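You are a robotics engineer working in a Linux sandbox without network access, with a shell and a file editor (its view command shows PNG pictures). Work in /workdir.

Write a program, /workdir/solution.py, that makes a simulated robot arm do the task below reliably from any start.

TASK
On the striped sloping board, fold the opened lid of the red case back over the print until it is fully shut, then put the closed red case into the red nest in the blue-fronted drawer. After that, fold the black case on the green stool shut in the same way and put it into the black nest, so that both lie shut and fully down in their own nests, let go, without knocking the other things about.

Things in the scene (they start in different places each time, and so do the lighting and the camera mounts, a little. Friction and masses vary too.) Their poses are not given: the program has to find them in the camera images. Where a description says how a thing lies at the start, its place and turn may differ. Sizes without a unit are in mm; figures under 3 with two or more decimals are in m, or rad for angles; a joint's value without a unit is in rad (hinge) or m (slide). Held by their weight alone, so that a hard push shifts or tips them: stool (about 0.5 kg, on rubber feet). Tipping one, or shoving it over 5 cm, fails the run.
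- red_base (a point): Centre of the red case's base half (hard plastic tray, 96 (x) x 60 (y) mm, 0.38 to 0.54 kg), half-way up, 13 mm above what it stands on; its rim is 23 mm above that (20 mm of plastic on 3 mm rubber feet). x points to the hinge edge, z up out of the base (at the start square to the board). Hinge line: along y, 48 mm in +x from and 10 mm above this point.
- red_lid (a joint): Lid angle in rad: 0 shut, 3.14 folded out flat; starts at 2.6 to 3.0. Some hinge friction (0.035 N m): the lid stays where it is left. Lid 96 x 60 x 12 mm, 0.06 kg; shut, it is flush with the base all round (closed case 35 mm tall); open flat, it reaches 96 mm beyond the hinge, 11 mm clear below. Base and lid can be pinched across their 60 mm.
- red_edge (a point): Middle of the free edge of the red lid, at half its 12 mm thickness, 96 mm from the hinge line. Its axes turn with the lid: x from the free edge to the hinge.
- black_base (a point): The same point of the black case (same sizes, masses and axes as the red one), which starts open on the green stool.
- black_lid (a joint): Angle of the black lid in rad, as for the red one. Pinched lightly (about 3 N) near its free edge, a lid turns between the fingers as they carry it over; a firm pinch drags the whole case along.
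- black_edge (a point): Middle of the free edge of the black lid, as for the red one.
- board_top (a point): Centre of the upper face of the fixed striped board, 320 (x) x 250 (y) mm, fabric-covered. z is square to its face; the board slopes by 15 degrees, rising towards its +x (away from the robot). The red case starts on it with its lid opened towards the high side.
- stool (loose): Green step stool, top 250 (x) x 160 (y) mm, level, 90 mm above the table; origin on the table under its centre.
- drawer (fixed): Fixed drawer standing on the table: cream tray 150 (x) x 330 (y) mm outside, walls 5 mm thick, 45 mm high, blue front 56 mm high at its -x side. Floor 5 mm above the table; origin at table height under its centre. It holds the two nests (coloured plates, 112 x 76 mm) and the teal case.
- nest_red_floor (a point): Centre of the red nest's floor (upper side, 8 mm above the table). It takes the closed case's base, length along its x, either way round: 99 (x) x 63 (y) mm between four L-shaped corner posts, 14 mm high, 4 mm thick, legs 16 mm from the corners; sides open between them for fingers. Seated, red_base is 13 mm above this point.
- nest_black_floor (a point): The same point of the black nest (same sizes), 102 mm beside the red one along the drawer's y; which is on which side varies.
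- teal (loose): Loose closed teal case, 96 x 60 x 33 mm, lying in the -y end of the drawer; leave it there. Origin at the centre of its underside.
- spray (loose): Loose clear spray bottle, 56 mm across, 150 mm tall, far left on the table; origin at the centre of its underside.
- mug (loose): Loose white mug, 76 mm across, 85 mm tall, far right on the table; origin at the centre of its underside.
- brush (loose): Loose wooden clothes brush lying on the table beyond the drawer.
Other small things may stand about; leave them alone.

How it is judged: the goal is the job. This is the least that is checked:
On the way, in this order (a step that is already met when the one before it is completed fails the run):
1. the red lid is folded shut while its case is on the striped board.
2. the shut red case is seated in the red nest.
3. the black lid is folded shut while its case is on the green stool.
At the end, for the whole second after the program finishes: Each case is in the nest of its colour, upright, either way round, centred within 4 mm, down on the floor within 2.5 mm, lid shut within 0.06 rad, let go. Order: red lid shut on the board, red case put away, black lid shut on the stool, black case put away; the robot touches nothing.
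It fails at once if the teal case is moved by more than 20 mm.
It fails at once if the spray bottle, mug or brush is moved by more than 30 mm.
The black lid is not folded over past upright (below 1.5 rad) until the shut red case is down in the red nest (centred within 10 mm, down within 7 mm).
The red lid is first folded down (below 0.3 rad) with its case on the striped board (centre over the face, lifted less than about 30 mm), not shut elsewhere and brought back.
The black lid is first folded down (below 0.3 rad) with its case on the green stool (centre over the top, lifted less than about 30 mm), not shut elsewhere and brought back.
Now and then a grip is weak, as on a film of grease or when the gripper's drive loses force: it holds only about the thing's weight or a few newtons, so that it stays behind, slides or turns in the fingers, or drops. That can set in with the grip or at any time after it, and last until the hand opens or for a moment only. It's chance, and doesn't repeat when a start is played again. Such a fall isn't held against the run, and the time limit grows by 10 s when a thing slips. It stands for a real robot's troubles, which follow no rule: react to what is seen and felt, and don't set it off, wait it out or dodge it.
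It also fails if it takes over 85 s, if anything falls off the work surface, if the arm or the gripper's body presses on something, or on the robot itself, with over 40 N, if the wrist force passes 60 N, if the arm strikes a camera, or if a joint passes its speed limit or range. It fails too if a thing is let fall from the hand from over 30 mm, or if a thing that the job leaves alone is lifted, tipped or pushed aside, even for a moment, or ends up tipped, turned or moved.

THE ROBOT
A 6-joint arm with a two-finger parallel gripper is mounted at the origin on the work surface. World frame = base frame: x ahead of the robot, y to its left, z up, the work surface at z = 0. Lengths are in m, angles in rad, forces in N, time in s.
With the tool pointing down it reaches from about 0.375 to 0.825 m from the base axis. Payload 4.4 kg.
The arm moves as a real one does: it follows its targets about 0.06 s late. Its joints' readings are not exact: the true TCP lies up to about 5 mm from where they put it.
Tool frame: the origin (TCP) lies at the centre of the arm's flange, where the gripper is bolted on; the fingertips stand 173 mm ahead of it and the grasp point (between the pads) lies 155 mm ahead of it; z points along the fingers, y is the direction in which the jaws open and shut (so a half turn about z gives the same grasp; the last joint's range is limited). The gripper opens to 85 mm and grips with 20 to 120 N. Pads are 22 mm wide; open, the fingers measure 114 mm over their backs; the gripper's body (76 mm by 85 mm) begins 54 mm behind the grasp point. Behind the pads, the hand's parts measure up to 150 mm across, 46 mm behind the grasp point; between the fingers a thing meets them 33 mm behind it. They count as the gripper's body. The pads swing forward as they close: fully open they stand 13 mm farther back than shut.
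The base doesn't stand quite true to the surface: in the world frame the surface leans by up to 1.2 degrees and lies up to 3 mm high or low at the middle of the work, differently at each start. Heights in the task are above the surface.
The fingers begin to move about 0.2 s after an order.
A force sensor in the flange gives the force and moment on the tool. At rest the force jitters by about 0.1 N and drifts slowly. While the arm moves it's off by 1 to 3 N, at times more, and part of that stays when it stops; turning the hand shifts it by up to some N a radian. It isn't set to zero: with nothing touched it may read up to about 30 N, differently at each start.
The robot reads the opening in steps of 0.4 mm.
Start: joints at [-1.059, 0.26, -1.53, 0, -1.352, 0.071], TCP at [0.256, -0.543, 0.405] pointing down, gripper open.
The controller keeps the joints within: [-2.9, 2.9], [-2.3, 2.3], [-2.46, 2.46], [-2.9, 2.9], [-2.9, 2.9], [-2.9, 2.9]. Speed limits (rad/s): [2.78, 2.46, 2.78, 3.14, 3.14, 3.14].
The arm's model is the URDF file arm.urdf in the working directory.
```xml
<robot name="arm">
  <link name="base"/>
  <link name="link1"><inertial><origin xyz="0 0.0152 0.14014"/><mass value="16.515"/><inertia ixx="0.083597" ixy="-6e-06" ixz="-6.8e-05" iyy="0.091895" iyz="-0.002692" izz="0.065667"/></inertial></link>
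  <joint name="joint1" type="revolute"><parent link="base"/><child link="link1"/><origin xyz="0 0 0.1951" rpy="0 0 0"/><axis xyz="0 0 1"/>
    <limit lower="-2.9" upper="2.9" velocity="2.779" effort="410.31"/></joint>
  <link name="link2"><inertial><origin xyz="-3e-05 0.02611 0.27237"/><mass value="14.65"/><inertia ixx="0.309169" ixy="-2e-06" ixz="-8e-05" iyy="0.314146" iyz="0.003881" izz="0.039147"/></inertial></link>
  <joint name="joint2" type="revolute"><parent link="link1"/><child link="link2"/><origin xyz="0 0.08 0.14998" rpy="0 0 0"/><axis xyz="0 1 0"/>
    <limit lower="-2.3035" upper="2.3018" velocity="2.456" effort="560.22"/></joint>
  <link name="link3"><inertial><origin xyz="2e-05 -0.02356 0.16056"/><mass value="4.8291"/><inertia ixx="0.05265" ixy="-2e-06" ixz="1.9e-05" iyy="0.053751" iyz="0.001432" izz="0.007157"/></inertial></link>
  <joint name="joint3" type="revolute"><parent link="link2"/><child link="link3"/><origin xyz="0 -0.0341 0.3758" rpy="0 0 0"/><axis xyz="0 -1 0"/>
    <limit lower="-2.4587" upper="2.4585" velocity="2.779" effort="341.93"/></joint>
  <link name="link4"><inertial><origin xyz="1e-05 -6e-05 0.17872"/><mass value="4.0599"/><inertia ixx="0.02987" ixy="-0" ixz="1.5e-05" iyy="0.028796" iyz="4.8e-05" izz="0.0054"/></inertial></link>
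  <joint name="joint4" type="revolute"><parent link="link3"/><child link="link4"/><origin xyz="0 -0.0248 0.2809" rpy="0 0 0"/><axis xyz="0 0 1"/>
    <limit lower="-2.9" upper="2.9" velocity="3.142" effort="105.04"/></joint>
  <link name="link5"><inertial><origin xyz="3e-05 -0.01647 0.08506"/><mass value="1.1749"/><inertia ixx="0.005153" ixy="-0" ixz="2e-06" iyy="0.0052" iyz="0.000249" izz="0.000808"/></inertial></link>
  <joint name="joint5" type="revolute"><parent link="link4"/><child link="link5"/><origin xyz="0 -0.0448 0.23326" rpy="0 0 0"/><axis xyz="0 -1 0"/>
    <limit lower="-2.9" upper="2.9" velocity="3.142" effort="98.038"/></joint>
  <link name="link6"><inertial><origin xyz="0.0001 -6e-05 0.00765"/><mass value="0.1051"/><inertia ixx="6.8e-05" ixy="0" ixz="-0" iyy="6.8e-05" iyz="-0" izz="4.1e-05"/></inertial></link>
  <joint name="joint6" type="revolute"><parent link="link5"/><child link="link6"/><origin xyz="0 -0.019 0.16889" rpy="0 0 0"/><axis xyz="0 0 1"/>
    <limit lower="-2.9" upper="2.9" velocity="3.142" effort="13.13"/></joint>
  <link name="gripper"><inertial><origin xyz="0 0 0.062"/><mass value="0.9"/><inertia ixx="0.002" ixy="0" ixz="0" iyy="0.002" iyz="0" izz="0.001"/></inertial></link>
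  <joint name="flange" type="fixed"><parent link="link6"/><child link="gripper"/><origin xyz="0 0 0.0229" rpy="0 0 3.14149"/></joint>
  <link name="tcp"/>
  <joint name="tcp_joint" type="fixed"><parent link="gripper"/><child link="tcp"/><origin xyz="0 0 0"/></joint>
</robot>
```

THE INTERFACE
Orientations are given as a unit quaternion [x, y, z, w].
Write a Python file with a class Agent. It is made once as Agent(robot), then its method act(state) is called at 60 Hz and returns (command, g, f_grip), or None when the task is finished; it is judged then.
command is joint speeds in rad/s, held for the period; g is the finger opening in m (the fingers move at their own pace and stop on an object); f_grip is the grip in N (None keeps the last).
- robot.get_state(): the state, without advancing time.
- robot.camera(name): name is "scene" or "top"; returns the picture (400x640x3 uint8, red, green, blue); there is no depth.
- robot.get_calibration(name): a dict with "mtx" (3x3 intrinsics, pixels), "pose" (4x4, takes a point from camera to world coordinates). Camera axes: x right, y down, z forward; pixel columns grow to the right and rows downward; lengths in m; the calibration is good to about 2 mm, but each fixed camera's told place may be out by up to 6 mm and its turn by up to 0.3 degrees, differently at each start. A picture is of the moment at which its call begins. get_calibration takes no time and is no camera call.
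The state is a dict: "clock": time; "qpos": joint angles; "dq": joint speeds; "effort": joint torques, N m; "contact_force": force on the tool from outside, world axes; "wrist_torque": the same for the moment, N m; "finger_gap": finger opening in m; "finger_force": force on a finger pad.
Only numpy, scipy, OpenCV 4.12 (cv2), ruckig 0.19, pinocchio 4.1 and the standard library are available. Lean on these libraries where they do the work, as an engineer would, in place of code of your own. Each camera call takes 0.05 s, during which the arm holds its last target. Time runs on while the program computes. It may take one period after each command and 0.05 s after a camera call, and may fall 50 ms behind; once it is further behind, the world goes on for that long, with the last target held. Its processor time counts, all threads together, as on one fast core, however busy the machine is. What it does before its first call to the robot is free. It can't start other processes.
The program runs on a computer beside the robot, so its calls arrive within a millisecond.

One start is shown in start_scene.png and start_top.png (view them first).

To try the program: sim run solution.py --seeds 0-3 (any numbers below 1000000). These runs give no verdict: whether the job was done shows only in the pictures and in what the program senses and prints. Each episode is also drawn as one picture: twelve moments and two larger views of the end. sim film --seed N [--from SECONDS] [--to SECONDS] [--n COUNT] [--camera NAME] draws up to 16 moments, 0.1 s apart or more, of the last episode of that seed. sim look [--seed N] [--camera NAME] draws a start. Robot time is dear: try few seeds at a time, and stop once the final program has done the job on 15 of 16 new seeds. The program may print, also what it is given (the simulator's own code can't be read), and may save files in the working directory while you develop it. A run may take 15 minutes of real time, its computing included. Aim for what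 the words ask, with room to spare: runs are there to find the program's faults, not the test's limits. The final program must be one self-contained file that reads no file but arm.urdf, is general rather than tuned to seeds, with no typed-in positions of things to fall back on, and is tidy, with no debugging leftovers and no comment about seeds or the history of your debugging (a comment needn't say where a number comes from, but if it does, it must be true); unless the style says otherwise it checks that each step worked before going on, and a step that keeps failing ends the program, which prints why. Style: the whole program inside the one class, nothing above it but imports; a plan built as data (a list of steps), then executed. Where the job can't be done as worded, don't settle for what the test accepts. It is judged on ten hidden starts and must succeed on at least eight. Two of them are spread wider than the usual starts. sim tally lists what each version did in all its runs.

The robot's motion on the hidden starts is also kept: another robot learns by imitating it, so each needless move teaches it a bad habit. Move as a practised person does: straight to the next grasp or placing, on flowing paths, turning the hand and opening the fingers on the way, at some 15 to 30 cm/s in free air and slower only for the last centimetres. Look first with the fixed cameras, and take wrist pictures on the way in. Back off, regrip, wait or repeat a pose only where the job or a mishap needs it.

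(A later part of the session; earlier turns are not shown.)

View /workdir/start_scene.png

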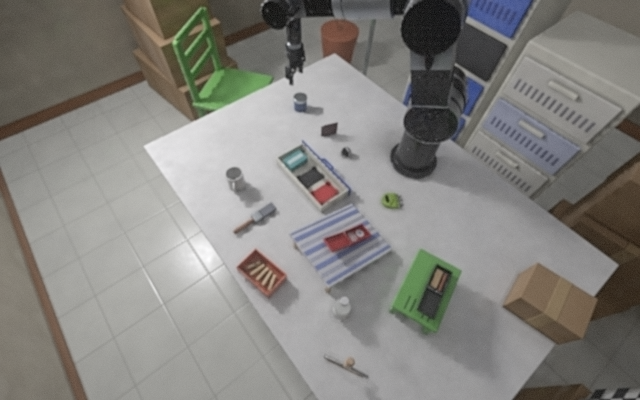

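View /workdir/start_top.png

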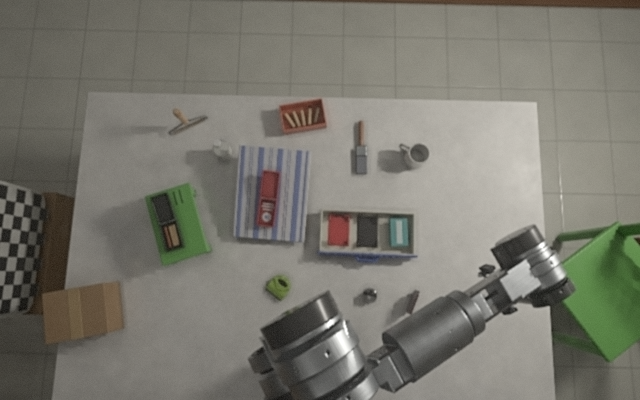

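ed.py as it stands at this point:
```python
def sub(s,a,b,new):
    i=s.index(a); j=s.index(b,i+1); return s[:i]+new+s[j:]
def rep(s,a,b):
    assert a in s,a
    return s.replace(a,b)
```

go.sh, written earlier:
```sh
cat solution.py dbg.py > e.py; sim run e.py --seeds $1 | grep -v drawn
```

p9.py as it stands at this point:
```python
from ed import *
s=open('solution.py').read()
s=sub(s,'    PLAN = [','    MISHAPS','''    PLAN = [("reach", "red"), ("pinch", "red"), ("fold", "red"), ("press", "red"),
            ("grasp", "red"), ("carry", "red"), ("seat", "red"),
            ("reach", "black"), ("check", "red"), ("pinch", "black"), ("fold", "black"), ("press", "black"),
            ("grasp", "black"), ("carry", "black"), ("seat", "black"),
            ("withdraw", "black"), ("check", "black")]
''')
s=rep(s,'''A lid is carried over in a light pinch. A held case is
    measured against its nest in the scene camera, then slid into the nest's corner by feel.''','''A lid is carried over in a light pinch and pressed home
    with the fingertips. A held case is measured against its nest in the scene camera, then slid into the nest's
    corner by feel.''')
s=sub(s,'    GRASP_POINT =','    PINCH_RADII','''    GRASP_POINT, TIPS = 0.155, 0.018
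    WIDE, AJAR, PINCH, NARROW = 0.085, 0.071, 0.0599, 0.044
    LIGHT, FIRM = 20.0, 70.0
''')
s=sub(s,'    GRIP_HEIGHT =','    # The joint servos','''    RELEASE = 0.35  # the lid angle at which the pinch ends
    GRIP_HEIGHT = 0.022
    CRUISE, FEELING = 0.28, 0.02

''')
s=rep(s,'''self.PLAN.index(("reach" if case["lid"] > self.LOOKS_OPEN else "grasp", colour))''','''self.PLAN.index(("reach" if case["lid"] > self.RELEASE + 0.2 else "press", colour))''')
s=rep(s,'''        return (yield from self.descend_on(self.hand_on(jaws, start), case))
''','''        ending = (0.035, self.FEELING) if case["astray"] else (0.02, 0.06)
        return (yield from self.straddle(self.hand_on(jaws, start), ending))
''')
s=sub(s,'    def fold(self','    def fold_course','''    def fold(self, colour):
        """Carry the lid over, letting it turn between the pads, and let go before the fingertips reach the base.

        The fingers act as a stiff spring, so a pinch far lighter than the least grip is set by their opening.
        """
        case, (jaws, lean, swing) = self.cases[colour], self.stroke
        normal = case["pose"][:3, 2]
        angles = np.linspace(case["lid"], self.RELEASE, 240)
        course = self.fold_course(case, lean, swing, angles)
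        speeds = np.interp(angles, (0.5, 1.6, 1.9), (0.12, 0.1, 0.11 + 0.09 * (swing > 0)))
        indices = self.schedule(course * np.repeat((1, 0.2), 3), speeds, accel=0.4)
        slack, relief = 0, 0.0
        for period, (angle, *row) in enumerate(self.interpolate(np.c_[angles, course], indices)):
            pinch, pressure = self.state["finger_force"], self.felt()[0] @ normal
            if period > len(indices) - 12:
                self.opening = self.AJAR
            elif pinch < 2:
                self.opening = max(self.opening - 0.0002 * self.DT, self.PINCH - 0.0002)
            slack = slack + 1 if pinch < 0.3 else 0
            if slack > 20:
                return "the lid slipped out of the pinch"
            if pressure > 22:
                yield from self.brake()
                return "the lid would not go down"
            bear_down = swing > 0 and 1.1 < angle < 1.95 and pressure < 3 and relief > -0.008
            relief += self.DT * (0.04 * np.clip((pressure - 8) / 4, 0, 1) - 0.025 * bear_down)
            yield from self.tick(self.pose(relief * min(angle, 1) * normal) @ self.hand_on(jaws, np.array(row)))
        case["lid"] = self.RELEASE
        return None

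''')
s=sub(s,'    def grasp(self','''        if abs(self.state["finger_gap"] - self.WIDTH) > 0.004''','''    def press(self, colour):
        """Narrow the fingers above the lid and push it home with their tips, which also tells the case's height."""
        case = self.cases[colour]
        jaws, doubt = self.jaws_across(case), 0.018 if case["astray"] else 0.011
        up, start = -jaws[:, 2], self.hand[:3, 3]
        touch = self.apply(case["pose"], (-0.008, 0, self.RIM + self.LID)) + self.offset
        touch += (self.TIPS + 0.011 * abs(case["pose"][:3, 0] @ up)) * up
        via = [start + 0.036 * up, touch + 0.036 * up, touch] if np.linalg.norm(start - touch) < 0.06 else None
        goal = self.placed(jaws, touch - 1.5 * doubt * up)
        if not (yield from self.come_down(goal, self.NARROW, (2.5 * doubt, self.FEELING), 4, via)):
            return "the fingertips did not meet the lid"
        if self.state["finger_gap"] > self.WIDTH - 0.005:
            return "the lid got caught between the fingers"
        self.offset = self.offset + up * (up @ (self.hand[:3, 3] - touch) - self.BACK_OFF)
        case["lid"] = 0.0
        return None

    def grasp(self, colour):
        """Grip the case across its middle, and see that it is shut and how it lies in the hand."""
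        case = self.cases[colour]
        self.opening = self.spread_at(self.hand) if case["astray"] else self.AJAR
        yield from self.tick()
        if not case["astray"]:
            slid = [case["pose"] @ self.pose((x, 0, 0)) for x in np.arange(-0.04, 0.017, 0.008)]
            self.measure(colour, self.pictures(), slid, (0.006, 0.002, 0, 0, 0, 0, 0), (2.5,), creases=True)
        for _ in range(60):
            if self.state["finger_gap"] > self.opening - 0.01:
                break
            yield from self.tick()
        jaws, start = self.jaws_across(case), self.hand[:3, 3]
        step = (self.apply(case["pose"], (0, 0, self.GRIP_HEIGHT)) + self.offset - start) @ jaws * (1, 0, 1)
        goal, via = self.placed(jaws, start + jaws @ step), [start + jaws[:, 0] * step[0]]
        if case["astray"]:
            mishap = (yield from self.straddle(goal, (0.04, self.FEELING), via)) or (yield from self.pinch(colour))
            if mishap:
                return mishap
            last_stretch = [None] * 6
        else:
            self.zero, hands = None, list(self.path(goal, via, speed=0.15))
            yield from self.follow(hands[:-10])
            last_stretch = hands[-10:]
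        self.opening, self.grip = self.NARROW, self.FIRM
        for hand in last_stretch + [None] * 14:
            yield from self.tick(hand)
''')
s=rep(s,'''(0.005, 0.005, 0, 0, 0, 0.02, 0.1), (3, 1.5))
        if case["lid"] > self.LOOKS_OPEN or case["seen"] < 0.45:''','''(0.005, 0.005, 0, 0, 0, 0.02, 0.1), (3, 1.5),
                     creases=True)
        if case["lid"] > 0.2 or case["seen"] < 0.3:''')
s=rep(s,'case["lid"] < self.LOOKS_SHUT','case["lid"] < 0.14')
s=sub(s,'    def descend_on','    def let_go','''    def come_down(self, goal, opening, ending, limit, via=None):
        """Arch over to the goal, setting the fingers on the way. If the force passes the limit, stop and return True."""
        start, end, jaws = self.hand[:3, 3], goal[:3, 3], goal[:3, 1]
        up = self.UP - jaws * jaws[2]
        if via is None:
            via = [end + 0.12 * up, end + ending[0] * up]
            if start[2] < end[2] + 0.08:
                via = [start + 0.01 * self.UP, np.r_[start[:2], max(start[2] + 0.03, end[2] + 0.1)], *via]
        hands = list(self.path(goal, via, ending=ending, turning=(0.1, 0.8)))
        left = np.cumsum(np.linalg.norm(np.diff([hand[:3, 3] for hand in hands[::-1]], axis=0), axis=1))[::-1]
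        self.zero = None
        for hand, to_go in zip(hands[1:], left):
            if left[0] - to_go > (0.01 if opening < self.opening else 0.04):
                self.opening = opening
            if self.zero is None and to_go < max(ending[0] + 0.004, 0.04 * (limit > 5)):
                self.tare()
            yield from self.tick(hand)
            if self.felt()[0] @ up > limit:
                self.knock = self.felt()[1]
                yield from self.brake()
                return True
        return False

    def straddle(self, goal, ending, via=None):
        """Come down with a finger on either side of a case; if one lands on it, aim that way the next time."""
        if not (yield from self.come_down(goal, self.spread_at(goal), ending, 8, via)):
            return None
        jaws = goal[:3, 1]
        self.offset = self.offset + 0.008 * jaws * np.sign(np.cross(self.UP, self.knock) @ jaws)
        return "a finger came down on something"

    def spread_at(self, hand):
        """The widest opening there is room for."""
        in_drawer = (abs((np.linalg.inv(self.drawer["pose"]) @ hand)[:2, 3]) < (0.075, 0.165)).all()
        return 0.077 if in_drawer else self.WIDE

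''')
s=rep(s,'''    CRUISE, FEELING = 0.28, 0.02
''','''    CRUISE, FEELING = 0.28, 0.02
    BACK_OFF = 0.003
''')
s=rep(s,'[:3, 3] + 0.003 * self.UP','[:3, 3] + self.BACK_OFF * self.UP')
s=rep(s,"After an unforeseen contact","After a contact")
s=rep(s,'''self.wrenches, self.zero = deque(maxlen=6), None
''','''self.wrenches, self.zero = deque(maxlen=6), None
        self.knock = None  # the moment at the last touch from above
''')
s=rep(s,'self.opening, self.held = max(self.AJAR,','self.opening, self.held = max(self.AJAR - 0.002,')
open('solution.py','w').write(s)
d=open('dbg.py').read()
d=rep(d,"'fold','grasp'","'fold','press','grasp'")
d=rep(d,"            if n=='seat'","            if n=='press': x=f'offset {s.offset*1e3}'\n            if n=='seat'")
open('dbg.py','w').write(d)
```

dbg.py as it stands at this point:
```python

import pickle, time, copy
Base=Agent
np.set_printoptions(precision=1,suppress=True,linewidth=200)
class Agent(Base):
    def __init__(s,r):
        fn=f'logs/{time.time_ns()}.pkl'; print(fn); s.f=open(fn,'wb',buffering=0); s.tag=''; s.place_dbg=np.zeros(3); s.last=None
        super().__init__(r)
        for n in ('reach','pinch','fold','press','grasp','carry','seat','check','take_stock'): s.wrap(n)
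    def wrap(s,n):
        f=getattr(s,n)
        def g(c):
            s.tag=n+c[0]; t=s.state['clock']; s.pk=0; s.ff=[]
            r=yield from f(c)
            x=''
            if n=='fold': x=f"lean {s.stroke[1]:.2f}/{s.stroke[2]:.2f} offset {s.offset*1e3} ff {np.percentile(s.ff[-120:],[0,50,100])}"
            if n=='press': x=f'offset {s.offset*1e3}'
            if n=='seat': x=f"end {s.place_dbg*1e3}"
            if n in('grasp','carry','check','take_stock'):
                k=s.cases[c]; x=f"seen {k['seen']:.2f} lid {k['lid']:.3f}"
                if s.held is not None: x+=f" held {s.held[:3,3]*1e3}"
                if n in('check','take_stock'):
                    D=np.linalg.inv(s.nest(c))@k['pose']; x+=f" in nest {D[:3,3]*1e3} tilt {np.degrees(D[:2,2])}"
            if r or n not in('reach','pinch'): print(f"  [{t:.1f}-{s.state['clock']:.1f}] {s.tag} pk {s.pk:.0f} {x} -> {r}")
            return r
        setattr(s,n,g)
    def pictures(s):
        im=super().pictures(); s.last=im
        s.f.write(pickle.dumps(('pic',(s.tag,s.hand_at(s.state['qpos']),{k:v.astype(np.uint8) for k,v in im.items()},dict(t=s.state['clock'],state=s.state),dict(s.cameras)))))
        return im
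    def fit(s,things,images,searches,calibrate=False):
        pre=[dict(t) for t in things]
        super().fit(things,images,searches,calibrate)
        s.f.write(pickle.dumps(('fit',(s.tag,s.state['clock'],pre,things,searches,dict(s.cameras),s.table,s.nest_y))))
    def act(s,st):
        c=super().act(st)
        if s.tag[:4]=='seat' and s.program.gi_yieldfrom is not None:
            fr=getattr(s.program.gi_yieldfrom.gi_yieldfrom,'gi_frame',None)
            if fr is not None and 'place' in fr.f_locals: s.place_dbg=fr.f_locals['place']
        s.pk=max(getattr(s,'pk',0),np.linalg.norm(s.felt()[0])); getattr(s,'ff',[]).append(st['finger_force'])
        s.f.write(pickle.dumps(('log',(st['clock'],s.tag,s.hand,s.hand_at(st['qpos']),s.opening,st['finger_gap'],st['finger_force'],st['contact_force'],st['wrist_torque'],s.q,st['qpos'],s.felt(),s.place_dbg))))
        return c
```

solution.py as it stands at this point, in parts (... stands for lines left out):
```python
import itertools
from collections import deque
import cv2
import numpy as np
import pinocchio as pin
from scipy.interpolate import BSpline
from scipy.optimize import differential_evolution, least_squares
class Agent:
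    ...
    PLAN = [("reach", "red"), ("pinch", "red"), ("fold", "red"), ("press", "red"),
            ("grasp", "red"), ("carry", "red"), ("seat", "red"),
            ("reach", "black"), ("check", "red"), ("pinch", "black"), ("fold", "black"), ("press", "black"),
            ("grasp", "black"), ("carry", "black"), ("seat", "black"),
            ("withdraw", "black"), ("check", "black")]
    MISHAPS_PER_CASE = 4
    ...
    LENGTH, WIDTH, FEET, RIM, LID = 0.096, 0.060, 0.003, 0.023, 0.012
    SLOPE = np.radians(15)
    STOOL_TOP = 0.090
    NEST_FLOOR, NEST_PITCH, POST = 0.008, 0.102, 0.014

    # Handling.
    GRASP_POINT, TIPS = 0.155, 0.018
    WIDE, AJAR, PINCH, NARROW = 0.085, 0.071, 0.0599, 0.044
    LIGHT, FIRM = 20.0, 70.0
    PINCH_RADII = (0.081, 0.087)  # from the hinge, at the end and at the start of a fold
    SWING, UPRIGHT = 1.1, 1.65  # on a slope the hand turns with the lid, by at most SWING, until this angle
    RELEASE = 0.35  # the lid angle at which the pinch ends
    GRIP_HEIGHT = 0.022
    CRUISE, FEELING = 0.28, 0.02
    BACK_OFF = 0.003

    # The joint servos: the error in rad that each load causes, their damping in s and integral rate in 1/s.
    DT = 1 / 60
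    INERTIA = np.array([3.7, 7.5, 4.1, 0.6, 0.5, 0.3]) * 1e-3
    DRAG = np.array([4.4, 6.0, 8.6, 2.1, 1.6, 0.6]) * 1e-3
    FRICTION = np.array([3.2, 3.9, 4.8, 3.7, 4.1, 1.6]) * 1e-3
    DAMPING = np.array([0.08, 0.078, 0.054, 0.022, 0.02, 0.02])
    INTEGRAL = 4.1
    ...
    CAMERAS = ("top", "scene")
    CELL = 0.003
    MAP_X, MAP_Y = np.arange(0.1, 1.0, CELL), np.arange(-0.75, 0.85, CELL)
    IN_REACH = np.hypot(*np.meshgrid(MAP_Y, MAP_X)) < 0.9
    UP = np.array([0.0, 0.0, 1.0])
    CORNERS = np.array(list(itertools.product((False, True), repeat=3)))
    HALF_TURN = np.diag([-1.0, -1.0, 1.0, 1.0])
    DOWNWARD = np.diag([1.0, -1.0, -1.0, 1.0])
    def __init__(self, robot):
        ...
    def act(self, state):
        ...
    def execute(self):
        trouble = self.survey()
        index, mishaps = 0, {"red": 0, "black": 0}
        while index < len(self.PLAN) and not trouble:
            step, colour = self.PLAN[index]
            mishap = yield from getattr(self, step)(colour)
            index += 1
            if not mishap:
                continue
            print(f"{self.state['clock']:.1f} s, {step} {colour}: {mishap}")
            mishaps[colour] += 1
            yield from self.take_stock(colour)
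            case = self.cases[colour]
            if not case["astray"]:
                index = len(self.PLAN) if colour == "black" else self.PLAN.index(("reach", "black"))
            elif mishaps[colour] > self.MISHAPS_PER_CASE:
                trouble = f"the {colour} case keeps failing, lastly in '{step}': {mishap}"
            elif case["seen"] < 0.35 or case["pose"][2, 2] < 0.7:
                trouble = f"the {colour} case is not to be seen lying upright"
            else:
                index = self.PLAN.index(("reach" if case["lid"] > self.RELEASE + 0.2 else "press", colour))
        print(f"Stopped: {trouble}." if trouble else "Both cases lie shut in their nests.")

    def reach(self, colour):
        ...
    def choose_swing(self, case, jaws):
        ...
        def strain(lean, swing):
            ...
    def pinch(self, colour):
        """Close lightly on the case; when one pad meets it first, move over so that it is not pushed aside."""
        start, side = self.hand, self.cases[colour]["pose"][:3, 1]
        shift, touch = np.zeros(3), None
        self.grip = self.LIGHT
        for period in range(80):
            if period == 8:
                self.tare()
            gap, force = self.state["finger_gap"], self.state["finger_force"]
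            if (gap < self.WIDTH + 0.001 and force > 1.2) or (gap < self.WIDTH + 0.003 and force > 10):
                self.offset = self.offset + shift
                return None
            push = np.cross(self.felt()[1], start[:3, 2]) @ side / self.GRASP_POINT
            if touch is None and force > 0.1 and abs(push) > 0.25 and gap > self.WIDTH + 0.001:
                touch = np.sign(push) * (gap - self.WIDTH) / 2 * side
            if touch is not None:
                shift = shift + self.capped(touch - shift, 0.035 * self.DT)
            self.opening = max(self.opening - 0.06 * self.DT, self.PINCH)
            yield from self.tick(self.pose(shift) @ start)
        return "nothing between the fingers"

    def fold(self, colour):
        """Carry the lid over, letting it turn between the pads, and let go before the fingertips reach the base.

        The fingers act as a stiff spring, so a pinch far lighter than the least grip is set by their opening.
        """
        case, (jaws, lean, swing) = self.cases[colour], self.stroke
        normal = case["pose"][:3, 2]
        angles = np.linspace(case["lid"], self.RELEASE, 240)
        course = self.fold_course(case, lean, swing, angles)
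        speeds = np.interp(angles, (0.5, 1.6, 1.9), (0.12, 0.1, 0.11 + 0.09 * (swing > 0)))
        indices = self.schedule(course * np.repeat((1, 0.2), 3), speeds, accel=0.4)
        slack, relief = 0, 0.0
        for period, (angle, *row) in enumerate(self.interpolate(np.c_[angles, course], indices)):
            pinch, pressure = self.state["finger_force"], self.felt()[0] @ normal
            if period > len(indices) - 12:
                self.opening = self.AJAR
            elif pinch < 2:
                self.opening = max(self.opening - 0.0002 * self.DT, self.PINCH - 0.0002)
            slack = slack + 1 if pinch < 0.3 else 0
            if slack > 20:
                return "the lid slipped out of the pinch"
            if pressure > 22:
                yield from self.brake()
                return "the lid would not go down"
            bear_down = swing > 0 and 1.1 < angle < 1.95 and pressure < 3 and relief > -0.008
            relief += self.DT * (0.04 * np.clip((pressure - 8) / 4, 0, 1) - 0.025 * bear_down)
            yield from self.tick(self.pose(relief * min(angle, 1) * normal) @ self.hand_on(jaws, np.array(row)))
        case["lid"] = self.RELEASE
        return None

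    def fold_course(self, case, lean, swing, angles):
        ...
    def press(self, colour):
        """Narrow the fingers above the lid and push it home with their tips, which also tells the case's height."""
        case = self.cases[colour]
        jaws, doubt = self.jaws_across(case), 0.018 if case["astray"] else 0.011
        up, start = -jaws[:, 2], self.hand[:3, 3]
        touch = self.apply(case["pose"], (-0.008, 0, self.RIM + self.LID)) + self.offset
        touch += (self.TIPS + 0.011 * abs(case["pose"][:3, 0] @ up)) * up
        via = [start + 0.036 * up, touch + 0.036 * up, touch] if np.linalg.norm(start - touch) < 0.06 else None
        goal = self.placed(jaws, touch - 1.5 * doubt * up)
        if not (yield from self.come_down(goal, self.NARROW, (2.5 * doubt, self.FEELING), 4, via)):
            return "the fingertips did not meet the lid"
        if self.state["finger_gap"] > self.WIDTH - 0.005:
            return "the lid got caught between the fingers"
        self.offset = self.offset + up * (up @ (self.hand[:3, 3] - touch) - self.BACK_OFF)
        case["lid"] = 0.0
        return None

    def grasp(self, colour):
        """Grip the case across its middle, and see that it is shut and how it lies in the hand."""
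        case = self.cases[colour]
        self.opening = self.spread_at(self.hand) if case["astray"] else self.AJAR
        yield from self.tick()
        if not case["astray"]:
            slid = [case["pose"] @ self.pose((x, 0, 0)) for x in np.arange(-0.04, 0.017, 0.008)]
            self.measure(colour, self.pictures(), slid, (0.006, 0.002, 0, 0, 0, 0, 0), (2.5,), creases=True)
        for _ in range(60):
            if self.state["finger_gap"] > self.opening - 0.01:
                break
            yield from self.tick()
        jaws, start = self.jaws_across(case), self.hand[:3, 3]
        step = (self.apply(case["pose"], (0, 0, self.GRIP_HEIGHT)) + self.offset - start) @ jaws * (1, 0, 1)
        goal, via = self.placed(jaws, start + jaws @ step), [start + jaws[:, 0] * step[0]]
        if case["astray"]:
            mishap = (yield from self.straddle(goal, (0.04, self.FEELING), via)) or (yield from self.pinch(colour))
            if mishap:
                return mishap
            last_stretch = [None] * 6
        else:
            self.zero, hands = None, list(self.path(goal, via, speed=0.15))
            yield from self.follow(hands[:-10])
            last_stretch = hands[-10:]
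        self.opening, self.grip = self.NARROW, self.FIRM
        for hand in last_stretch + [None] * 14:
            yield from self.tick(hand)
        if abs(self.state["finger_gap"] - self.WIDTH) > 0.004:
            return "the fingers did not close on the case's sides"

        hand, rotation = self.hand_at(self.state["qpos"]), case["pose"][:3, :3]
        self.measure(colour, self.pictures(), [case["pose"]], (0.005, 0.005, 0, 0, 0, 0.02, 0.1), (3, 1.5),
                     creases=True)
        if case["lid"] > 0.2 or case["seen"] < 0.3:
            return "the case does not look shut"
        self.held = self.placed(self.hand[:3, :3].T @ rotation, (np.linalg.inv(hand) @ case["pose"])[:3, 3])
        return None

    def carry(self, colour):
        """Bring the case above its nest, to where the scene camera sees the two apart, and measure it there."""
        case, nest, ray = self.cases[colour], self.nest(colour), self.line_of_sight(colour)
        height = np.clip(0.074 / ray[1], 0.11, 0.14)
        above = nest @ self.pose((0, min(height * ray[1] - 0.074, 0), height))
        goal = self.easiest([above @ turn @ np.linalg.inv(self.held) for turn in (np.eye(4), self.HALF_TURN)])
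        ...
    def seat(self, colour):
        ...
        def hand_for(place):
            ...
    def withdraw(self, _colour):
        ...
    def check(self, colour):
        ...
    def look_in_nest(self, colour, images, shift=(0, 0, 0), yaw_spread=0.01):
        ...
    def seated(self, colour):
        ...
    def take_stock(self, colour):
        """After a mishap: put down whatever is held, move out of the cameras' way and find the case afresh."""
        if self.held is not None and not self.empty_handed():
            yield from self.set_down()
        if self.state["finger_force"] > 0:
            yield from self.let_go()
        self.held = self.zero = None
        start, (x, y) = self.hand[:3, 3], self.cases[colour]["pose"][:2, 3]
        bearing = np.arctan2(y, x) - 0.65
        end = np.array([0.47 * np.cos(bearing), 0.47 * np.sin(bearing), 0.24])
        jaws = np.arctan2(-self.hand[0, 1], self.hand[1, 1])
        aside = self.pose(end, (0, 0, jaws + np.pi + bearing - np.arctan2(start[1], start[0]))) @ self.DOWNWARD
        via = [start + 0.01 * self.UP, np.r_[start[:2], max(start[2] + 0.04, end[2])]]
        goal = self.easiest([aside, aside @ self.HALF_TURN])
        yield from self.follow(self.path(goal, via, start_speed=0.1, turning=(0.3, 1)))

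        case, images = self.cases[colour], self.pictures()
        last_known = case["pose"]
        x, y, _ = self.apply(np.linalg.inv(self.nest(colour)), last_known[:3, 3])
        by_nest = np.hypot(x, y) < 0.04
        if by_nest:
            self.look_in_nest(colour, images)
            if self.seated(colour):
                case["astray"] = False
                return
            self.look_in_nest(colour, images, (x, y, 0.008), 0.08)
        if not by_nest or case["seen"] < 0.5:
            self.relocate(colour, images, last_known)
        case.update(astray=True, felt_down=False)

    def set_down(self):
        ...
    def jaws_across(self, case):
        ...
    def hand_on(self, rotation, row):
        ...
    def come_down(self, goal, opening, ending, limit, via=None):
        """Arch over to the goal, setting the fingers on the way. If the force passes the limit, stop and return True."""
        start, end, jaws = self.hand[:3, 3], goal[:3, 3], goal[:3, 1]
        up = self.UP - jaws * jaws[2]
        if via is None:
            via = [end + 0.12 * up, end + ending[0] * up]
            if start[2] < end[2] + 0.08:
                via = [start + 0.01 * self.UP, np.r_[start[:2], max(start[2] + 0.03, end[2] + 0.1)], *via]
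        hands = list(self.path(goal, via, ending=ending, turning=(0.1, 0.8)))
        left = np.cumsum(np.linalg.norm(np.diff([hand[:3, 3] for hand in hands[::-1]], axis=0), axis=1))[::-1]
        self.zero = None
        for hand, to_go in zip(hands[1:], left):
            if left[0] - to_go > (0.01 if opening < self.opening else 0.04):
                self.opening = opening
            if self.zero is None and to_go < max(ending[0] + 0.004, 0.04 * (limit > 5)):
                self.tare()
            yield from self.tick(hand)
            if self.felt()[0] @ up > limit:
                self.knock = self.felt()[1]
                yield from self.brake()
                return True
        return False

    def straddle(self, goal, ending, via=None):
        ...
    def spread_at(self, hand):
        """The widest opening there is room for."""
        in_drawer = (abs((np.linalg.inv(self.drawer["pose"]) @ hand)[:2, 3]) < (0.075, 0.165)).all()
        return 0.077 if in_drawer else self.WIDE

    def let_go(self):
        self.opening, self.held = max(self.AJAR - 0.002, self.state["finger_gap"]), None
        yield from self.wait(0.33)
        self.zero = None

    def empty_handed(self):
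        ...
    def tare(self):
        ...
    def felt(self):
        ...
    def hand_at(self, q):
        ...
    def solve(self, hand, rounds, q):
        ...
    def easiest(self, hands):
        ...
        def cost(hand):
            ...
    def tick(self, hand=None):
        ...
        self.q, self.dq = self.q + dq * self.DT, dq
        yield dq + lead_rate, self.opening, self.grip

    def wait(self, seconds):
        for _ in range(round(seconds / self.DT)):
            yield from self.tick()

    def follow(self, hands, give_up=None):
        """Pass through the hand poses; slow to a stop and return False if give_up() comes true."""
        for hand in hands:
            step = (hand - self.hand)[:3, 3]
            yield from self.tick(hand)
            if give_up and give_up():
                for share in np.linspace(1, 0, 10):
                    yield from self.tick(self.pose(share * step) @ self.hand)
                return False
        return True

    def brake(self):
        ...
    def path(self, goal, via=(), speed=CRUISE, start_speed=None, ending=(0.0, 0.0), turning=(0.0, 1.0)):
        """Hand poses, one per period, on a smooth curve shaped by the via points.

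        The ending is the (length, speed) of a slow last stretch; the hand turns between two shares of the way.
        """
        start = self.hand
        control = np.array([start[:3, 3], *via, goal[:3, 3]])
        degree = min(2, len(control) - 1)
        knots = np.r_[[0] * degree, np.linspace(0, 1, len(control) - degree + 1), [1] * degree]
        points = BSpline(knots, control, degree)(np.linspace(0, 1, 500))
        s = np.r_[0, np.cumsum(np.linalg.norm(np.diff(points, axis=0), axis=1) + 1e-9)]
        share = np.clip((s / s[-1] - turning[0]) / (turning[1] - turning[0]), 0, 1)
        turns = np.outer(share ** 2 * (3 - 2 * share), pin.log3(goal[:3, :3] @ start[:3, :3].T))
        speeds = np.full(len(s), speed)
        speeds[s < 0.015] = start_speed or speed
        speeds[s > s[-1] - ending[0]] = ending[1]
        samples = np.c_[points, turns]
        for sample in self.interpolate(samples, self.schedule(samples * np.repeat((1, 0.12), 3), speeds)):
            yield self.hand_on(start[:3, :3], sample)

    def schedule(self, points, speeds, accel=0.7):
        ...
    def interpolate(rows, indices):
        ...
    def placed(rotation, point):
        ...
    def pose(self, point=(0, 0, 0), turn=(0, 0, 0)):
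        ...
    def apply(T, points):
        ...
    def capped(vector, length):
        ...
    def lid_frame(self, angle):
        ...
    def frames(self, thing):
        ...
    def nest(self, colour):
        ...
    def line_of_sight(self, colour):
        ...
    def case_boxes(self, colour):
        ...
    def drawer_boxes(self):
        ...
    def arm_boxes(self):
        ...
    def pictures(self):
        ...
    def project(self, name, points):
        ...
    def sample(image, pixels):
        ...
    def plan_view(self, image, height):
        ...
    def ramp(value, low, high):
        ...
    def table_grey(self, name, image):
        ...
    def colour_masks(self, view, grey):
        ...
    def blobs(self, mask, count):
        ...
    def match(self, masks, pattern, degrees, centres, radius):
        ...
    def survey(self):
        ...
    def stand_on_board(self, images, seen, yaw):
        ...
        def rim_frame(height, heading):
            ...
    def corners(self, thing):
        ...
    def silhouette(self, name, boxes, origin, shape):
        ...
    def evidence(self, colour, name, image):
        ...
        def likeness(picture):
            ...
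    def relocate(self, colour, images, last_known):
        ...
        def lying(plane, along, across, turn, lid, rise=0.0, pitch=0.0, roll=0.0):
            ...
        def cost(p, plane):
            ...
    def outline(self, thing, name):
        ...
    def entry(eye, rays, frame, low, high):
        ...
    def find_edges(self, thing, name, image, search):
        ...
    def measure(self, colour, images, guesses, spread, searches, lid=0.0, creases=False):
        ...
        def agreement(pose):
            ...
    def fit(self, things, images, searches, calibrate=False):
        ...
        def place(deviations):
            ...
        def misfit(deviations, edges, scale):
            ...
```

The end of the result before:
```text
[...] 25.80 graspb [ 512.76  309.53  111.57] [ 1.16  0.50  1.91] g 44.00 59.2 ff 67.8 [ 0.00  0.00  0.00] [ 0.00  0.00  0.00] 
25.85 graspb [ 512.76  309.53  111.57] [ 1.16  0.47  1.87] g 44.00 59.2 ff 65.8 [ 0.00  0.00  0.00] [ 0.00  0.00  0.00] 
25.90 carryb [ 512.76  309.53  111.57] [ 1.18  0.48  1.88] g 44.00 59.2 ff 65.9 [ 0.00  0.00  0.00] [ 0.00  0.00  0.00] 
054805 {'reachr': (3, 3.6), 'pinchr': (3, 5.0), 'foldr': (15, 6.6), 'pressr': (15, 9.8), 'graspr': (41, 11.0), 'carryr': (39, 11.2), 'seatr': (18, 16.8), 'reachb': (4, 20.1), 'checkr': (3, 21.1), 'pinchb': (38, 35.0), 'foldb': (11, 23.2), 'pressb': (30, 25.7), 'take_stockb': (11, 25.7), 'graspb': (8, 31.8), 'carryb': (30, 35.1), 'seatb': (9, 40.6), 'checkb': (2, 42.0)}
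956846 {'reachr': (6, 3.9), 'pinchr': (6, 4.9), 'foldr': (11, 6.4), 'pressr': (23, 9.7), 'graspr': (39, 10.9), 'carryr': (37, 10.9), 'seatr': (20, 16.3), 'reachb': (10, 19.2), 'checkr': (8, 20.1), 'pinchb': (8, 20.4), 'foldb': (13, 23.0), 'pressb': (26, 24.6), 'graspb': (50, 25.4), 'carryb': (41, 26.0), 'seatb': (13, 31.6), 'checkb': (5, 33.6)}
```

```bash
cd /workdir && cat > p10.py <<'E'
from ed import *
s=open('solution.py').read()
s=sub(s,'''        up, start = -jaws[:, 2]''','''            return "the fingertips''','''        up = -jaws[:, 2]
        touch = self.apply(case["pose"], (-0.008, 0, self.RIM + self.LID)) + self.offset
        touch += (self.TIPS + 0.011 * abs(case["pose"][:3, 0] @ up)) * up
        via = None
        if np.linalg.norm(self.hand[:3, 3] - touch) < 0.06:  # fresh from the fold
            yield from self.follow(self.path(self.placed(jaws, touch + 0.036 * up)), fingers=(self.NARROW, self.LIGHT))
            via = []
        goal = self.placed(jaws, touch - 1.5 * doubt * up)
        if not (yield from self.come_down(goal, self.NARROW, (2.5 * doubt, self.FEELING), 4, via)):
''')
s=rep(s,'''        self.offset = self.offset + up * (up @ (self.hand[:3, 3] - touch) - self.BACK_OFF)
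        case["lid"] = 0.0
''','''        case.update(lid=0.0, rise=up * (up @ (self.hand[:3, 3] - touch) - self.BACK_OFF))
''')
s=sub(s,'    def grasp(self','    def carry','''    def grasp(self, colour):
        """See that the case is shut and whether it has slid, while the fingers open; then grip it across its middle."""
        case = self.cases[colour]
        self.opening = self.spread_at(self.hand) if case["astray"] else self.ROOMY
        yield from self.tick()
        if not case["astray"]:
            slid = [case["pose"] @ self.pose((x, 0, 0)) for x in np.arange(-0.04, 0.017, 0.008)]
            self.measure(colour, self.pictures(), slid, (0.006, 0.003, 0, 0, 0, 0, 0.1), (3, 1.5), creases=True)
            if case["lid"] > 0.2 or case["seen"] < 0.3:
                return "the case does not look shut"
        for _ in range(60):
            if self.state["finger_gap"] > self.opening - 0.02:
                break
            yield from self.tick()

        jaws, start = self.jaws_across(case), self.hand[:3, 3]
        middle = self.apply(case["pose"], (0, 0, self.GRIP_HEIGHT)) + self.offset + case["rise"]
        along, _, down = (middle - start) @ jaws
        via = [start + along * jaws[:, 0]]
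        goal = self.placed(jaws, via[0] + down * jaws[:, 2])
        if case["astray"]:
            mishap = (yield from self.straddle(goal, (0.04, self.FEELING), via)) or (yield from self.pinch(colour))
            if mishap:
                return mishap
            self.opening = self.NARROW
        else:
            self.zero = None
            yield from self.follow(self.path(goal, via, speed=0.15), fingers=(self.NARROW, self.LIGHT))
        for _ in range(30):
            if self.state["finger_force"] > 0.8 * self.LIGHT:
                break
            yield from self.tick()
        if abs(self.state["finger_gap"] - self.WIDTH) > 0.004:
            return "the fingers did not close on the case's sides"
        self.grip = self.FIRM  # it builds up once the lift is under way
        self.held = np.linalg.inv(self.hand) @ case["pose"]
        return None

''')
s=rep(s,'WIDE, AJAR, PINCH, NARROW = 0.085, 0.071, 0.0599, 0.044','WIDE, ROOMY, AJAR, PINCH, NARROW = 0.085, 0.077, 0.069, 0.0599, 0.044')
s=rep(s,'max(self.AJAR - 0.002,','max(self.AJAR,')
s=rep(s,'return 0.077 if','return self.ROOMY if')
s=rep(s,'RELEASE = 0.35','RELEASE = 0.28')
s=rep(s,'self.RELEASE + 0.2','0.5')
s=rep(s,'''    def follow(self, hands, give_up=None):
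        """Pass through the hand poses; slow to a stop and return False if give_up() comes true."""
        for hand in hands:
''','''    def follow(self, hands, give_up=None, then_open=None):
        """Pass through the hand poses; slow to a stop and return False if give_up() comes true.

        The fingers answer late, so an opening to be taken on arrival is ordered just before it.
        """
        for index, hand in enumerate(hands):
            if then_open and index >= len(hands) - self.FINGER_DELAY / self.DT:
                self.opening = then_open
''')
s=s.replace('fingers=(self.NARROW, self.LIGHT)','then_open=self.NARROW')
s=rep(s,'period > len(indices) - 12','period >= len(indices) - self.FINGER_DELAY / self.DT')
s=rep(s,'''    LIGHT, FIRM = 20.0, 70.0
''','''    LIGHT, FIRM = 20.0, 70.0
    FINGER_DELAY = 0.2
''')
s=rep(s,'''        for sample in self.interpolate(samples, self.schedule(samples * np.repeat((1, 0.12), 3), speeds)):
            yield self.hand_on(start[:3, :3], sample)
''','''        indices = self.schedule(samples * np.repeat((1, 0.12), 3), speeds)
        return [self.hand_on(start[:3, :3], sample) for sample in self.interpolate(samples, indices)]
''')
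s=rep(s,'list(self.path(goal, via, ending=ending, turning=(0.1, 0.8)))','self.path(goal, via, ending=ending, turning=(0.1, 0.8))')
s=rep(s,'''            if left[0] - to_go > (0.01 if opening < self.opening else 0.04):''','''            if left[0] - to_go > 0.04:''')
s=rep(s,'''self.opening, self.held = max(self.AJAR, self.state["finger_gap"]), None''','''self.opening, self.grip, self.held = max(self.AJAR, self.state["finger_gap"]), self.LIGHT, None''')
s=rep(s,'''        self.grip = self.LIGHT
        for period in range(80)''','''        for period in range(80)''')
s=rep(s,'''        self.held = self.zero = None
''','''        self.held, self.zero, self.grip = None, None, self.LIGHT
''')
open('solution.py','w').write(s)
d=open('dbg.py').read()
d=rep(d,"x=f'offset {s.offset*1e3}'","x=f'rise {s.cases[c].get(\"rise\",s.UP)[2]*1e3:.1f}'")
d=rep(d,"np.linalg.norm(s.felt()[0]))","np.linalg.norm(np.array(st['contact_force'])-s.__dict__.setdefault('F0',np.array(st['contact_force']))))")
open('dbg.py','w').write(d)
E
python p10.py; sh go.sh 7-8
```

```text
seed 7: ran (35.65 s, 0.32 s of it while the program computed)
  peaks (forces smoothed over 0.04 s; joint_speed as a share of its limit): {'wrist_N': 36.24, 'joint_speed': 0.52}
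  printed:
    logs/1799222943777594811.pkl
      [4.9-8.1] foldr pk 14 lean 0.61/1.10 offset [-0.2 -2.3 -0. ] ff [4.1 5.6 8.8] -> None
      [8.1-10.0] pressr pk 16 rise -3.2 -> None
      [10.0-11.1] graspr pk 5 seen 0.67 lid -0.021 held [ 5.7 -1.8 18.1] -> None
      [11.1-13.2] carryr pk 42 seen 0.91 lid 0.000 held [ 8.  -3.8 17.1] -> None
      [13.2-16.6] seatr pk 13 end [-1.3 -0.5  1. ] -> None
      [20.6-20.6] checkr pk 3 seen 0.89 lid -0.017 in nest [-1.9 -2.  -1.5] tilt [-0.  0.] -> None
      [21.4-23.8] foldb pk 11 lean 0.00/0.00 offset [ 1.2 -4.6 -0. ] ff [4.  5.1 6.5] -> None
      [23.8-25.0] pressb pk 17 rise 8.9 -> None
      [25.0-26.0] graspb pk 12 seen 0.58 lid 0.030 held [ 1.4 -6.1 30.9] -> None
      [26.0-28.9] carryb pk 39 seen 0.67 lid 0.000 held [-0.6 -1.  27.9] -> None
      [28.9-33.2] seatb pk 15 end [-1.2 -2.4 -6.7] -> None
      [34.2-34.2] checkb pk 2 seen 0.73 lid 0.010 in nest [-1.2 -6.5 -0.6] tilt [-0.  0.] -> None
    Both cases lie shut in their nests.
seed 8: ran (35.57 s, 0.45 s of it while the program computed)
  peaks (forces smoothed over 0.04 s; joint_speed as a share of its limit): {'wrist_N': 34.13, 'joint_speed': 0.54}
  printed:
    logs/1799222943777778198.pkl
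      [5.0-8.4] foldr pk 11 lean 0.32/0.90 offset [-0.   1.2  0. ] ff [2.9 4.2 6.1] -> None
      [8.4-10.1] pressr pk 18 rise 0.4 -> None
      [10.1-11.1] graspr pk 5 seen 0.69 lid -0.106 held [ 5.7  1.  21.7] -> None
      [11.1-13.0] carryr pk 37 seen 0.93 lid 0.000 held [ 6.6  1.5 19.6] -> None
      [13.0-16.6] seatr pk 19 end [ 0.8 -0.8 -0.2] -> None
      [20.1-20.1] checkr pk 8 seen 0.98 lid 0.011 in nest [ 0.9 -0.3 -1.5] tilt [-0. -0.] -> None
      [20.8-23.3] foldb pk 13 lean 0.00/0.00 offset [-2.7  0.9 -0. ] ff [3.  4.5 6. ] -> None
      [23.3-24.9] pressb pk 27 rise 4.3 -> None
      [24.9-25.9] graspb pk 10 seen 0.64 lid 0.045 held [-1.4  1.6 26.3] -> None
      [25.9-29.1] carryb pk 30 seen 0.73 lid 0.000 held [-2.5  2.5 25.8] -> None
      [29.1-33.1] seatb pk 10 end [-2.8 -2.7 -4.4] -> None
      [34.1-34.2] checkb pk 4 seen 0.72 lid -0.015 in nest [ 0.4 -0.4  0.3] tilt [-0. -0.] -> None
    Both cases lie shut in their nests.
2 run
```

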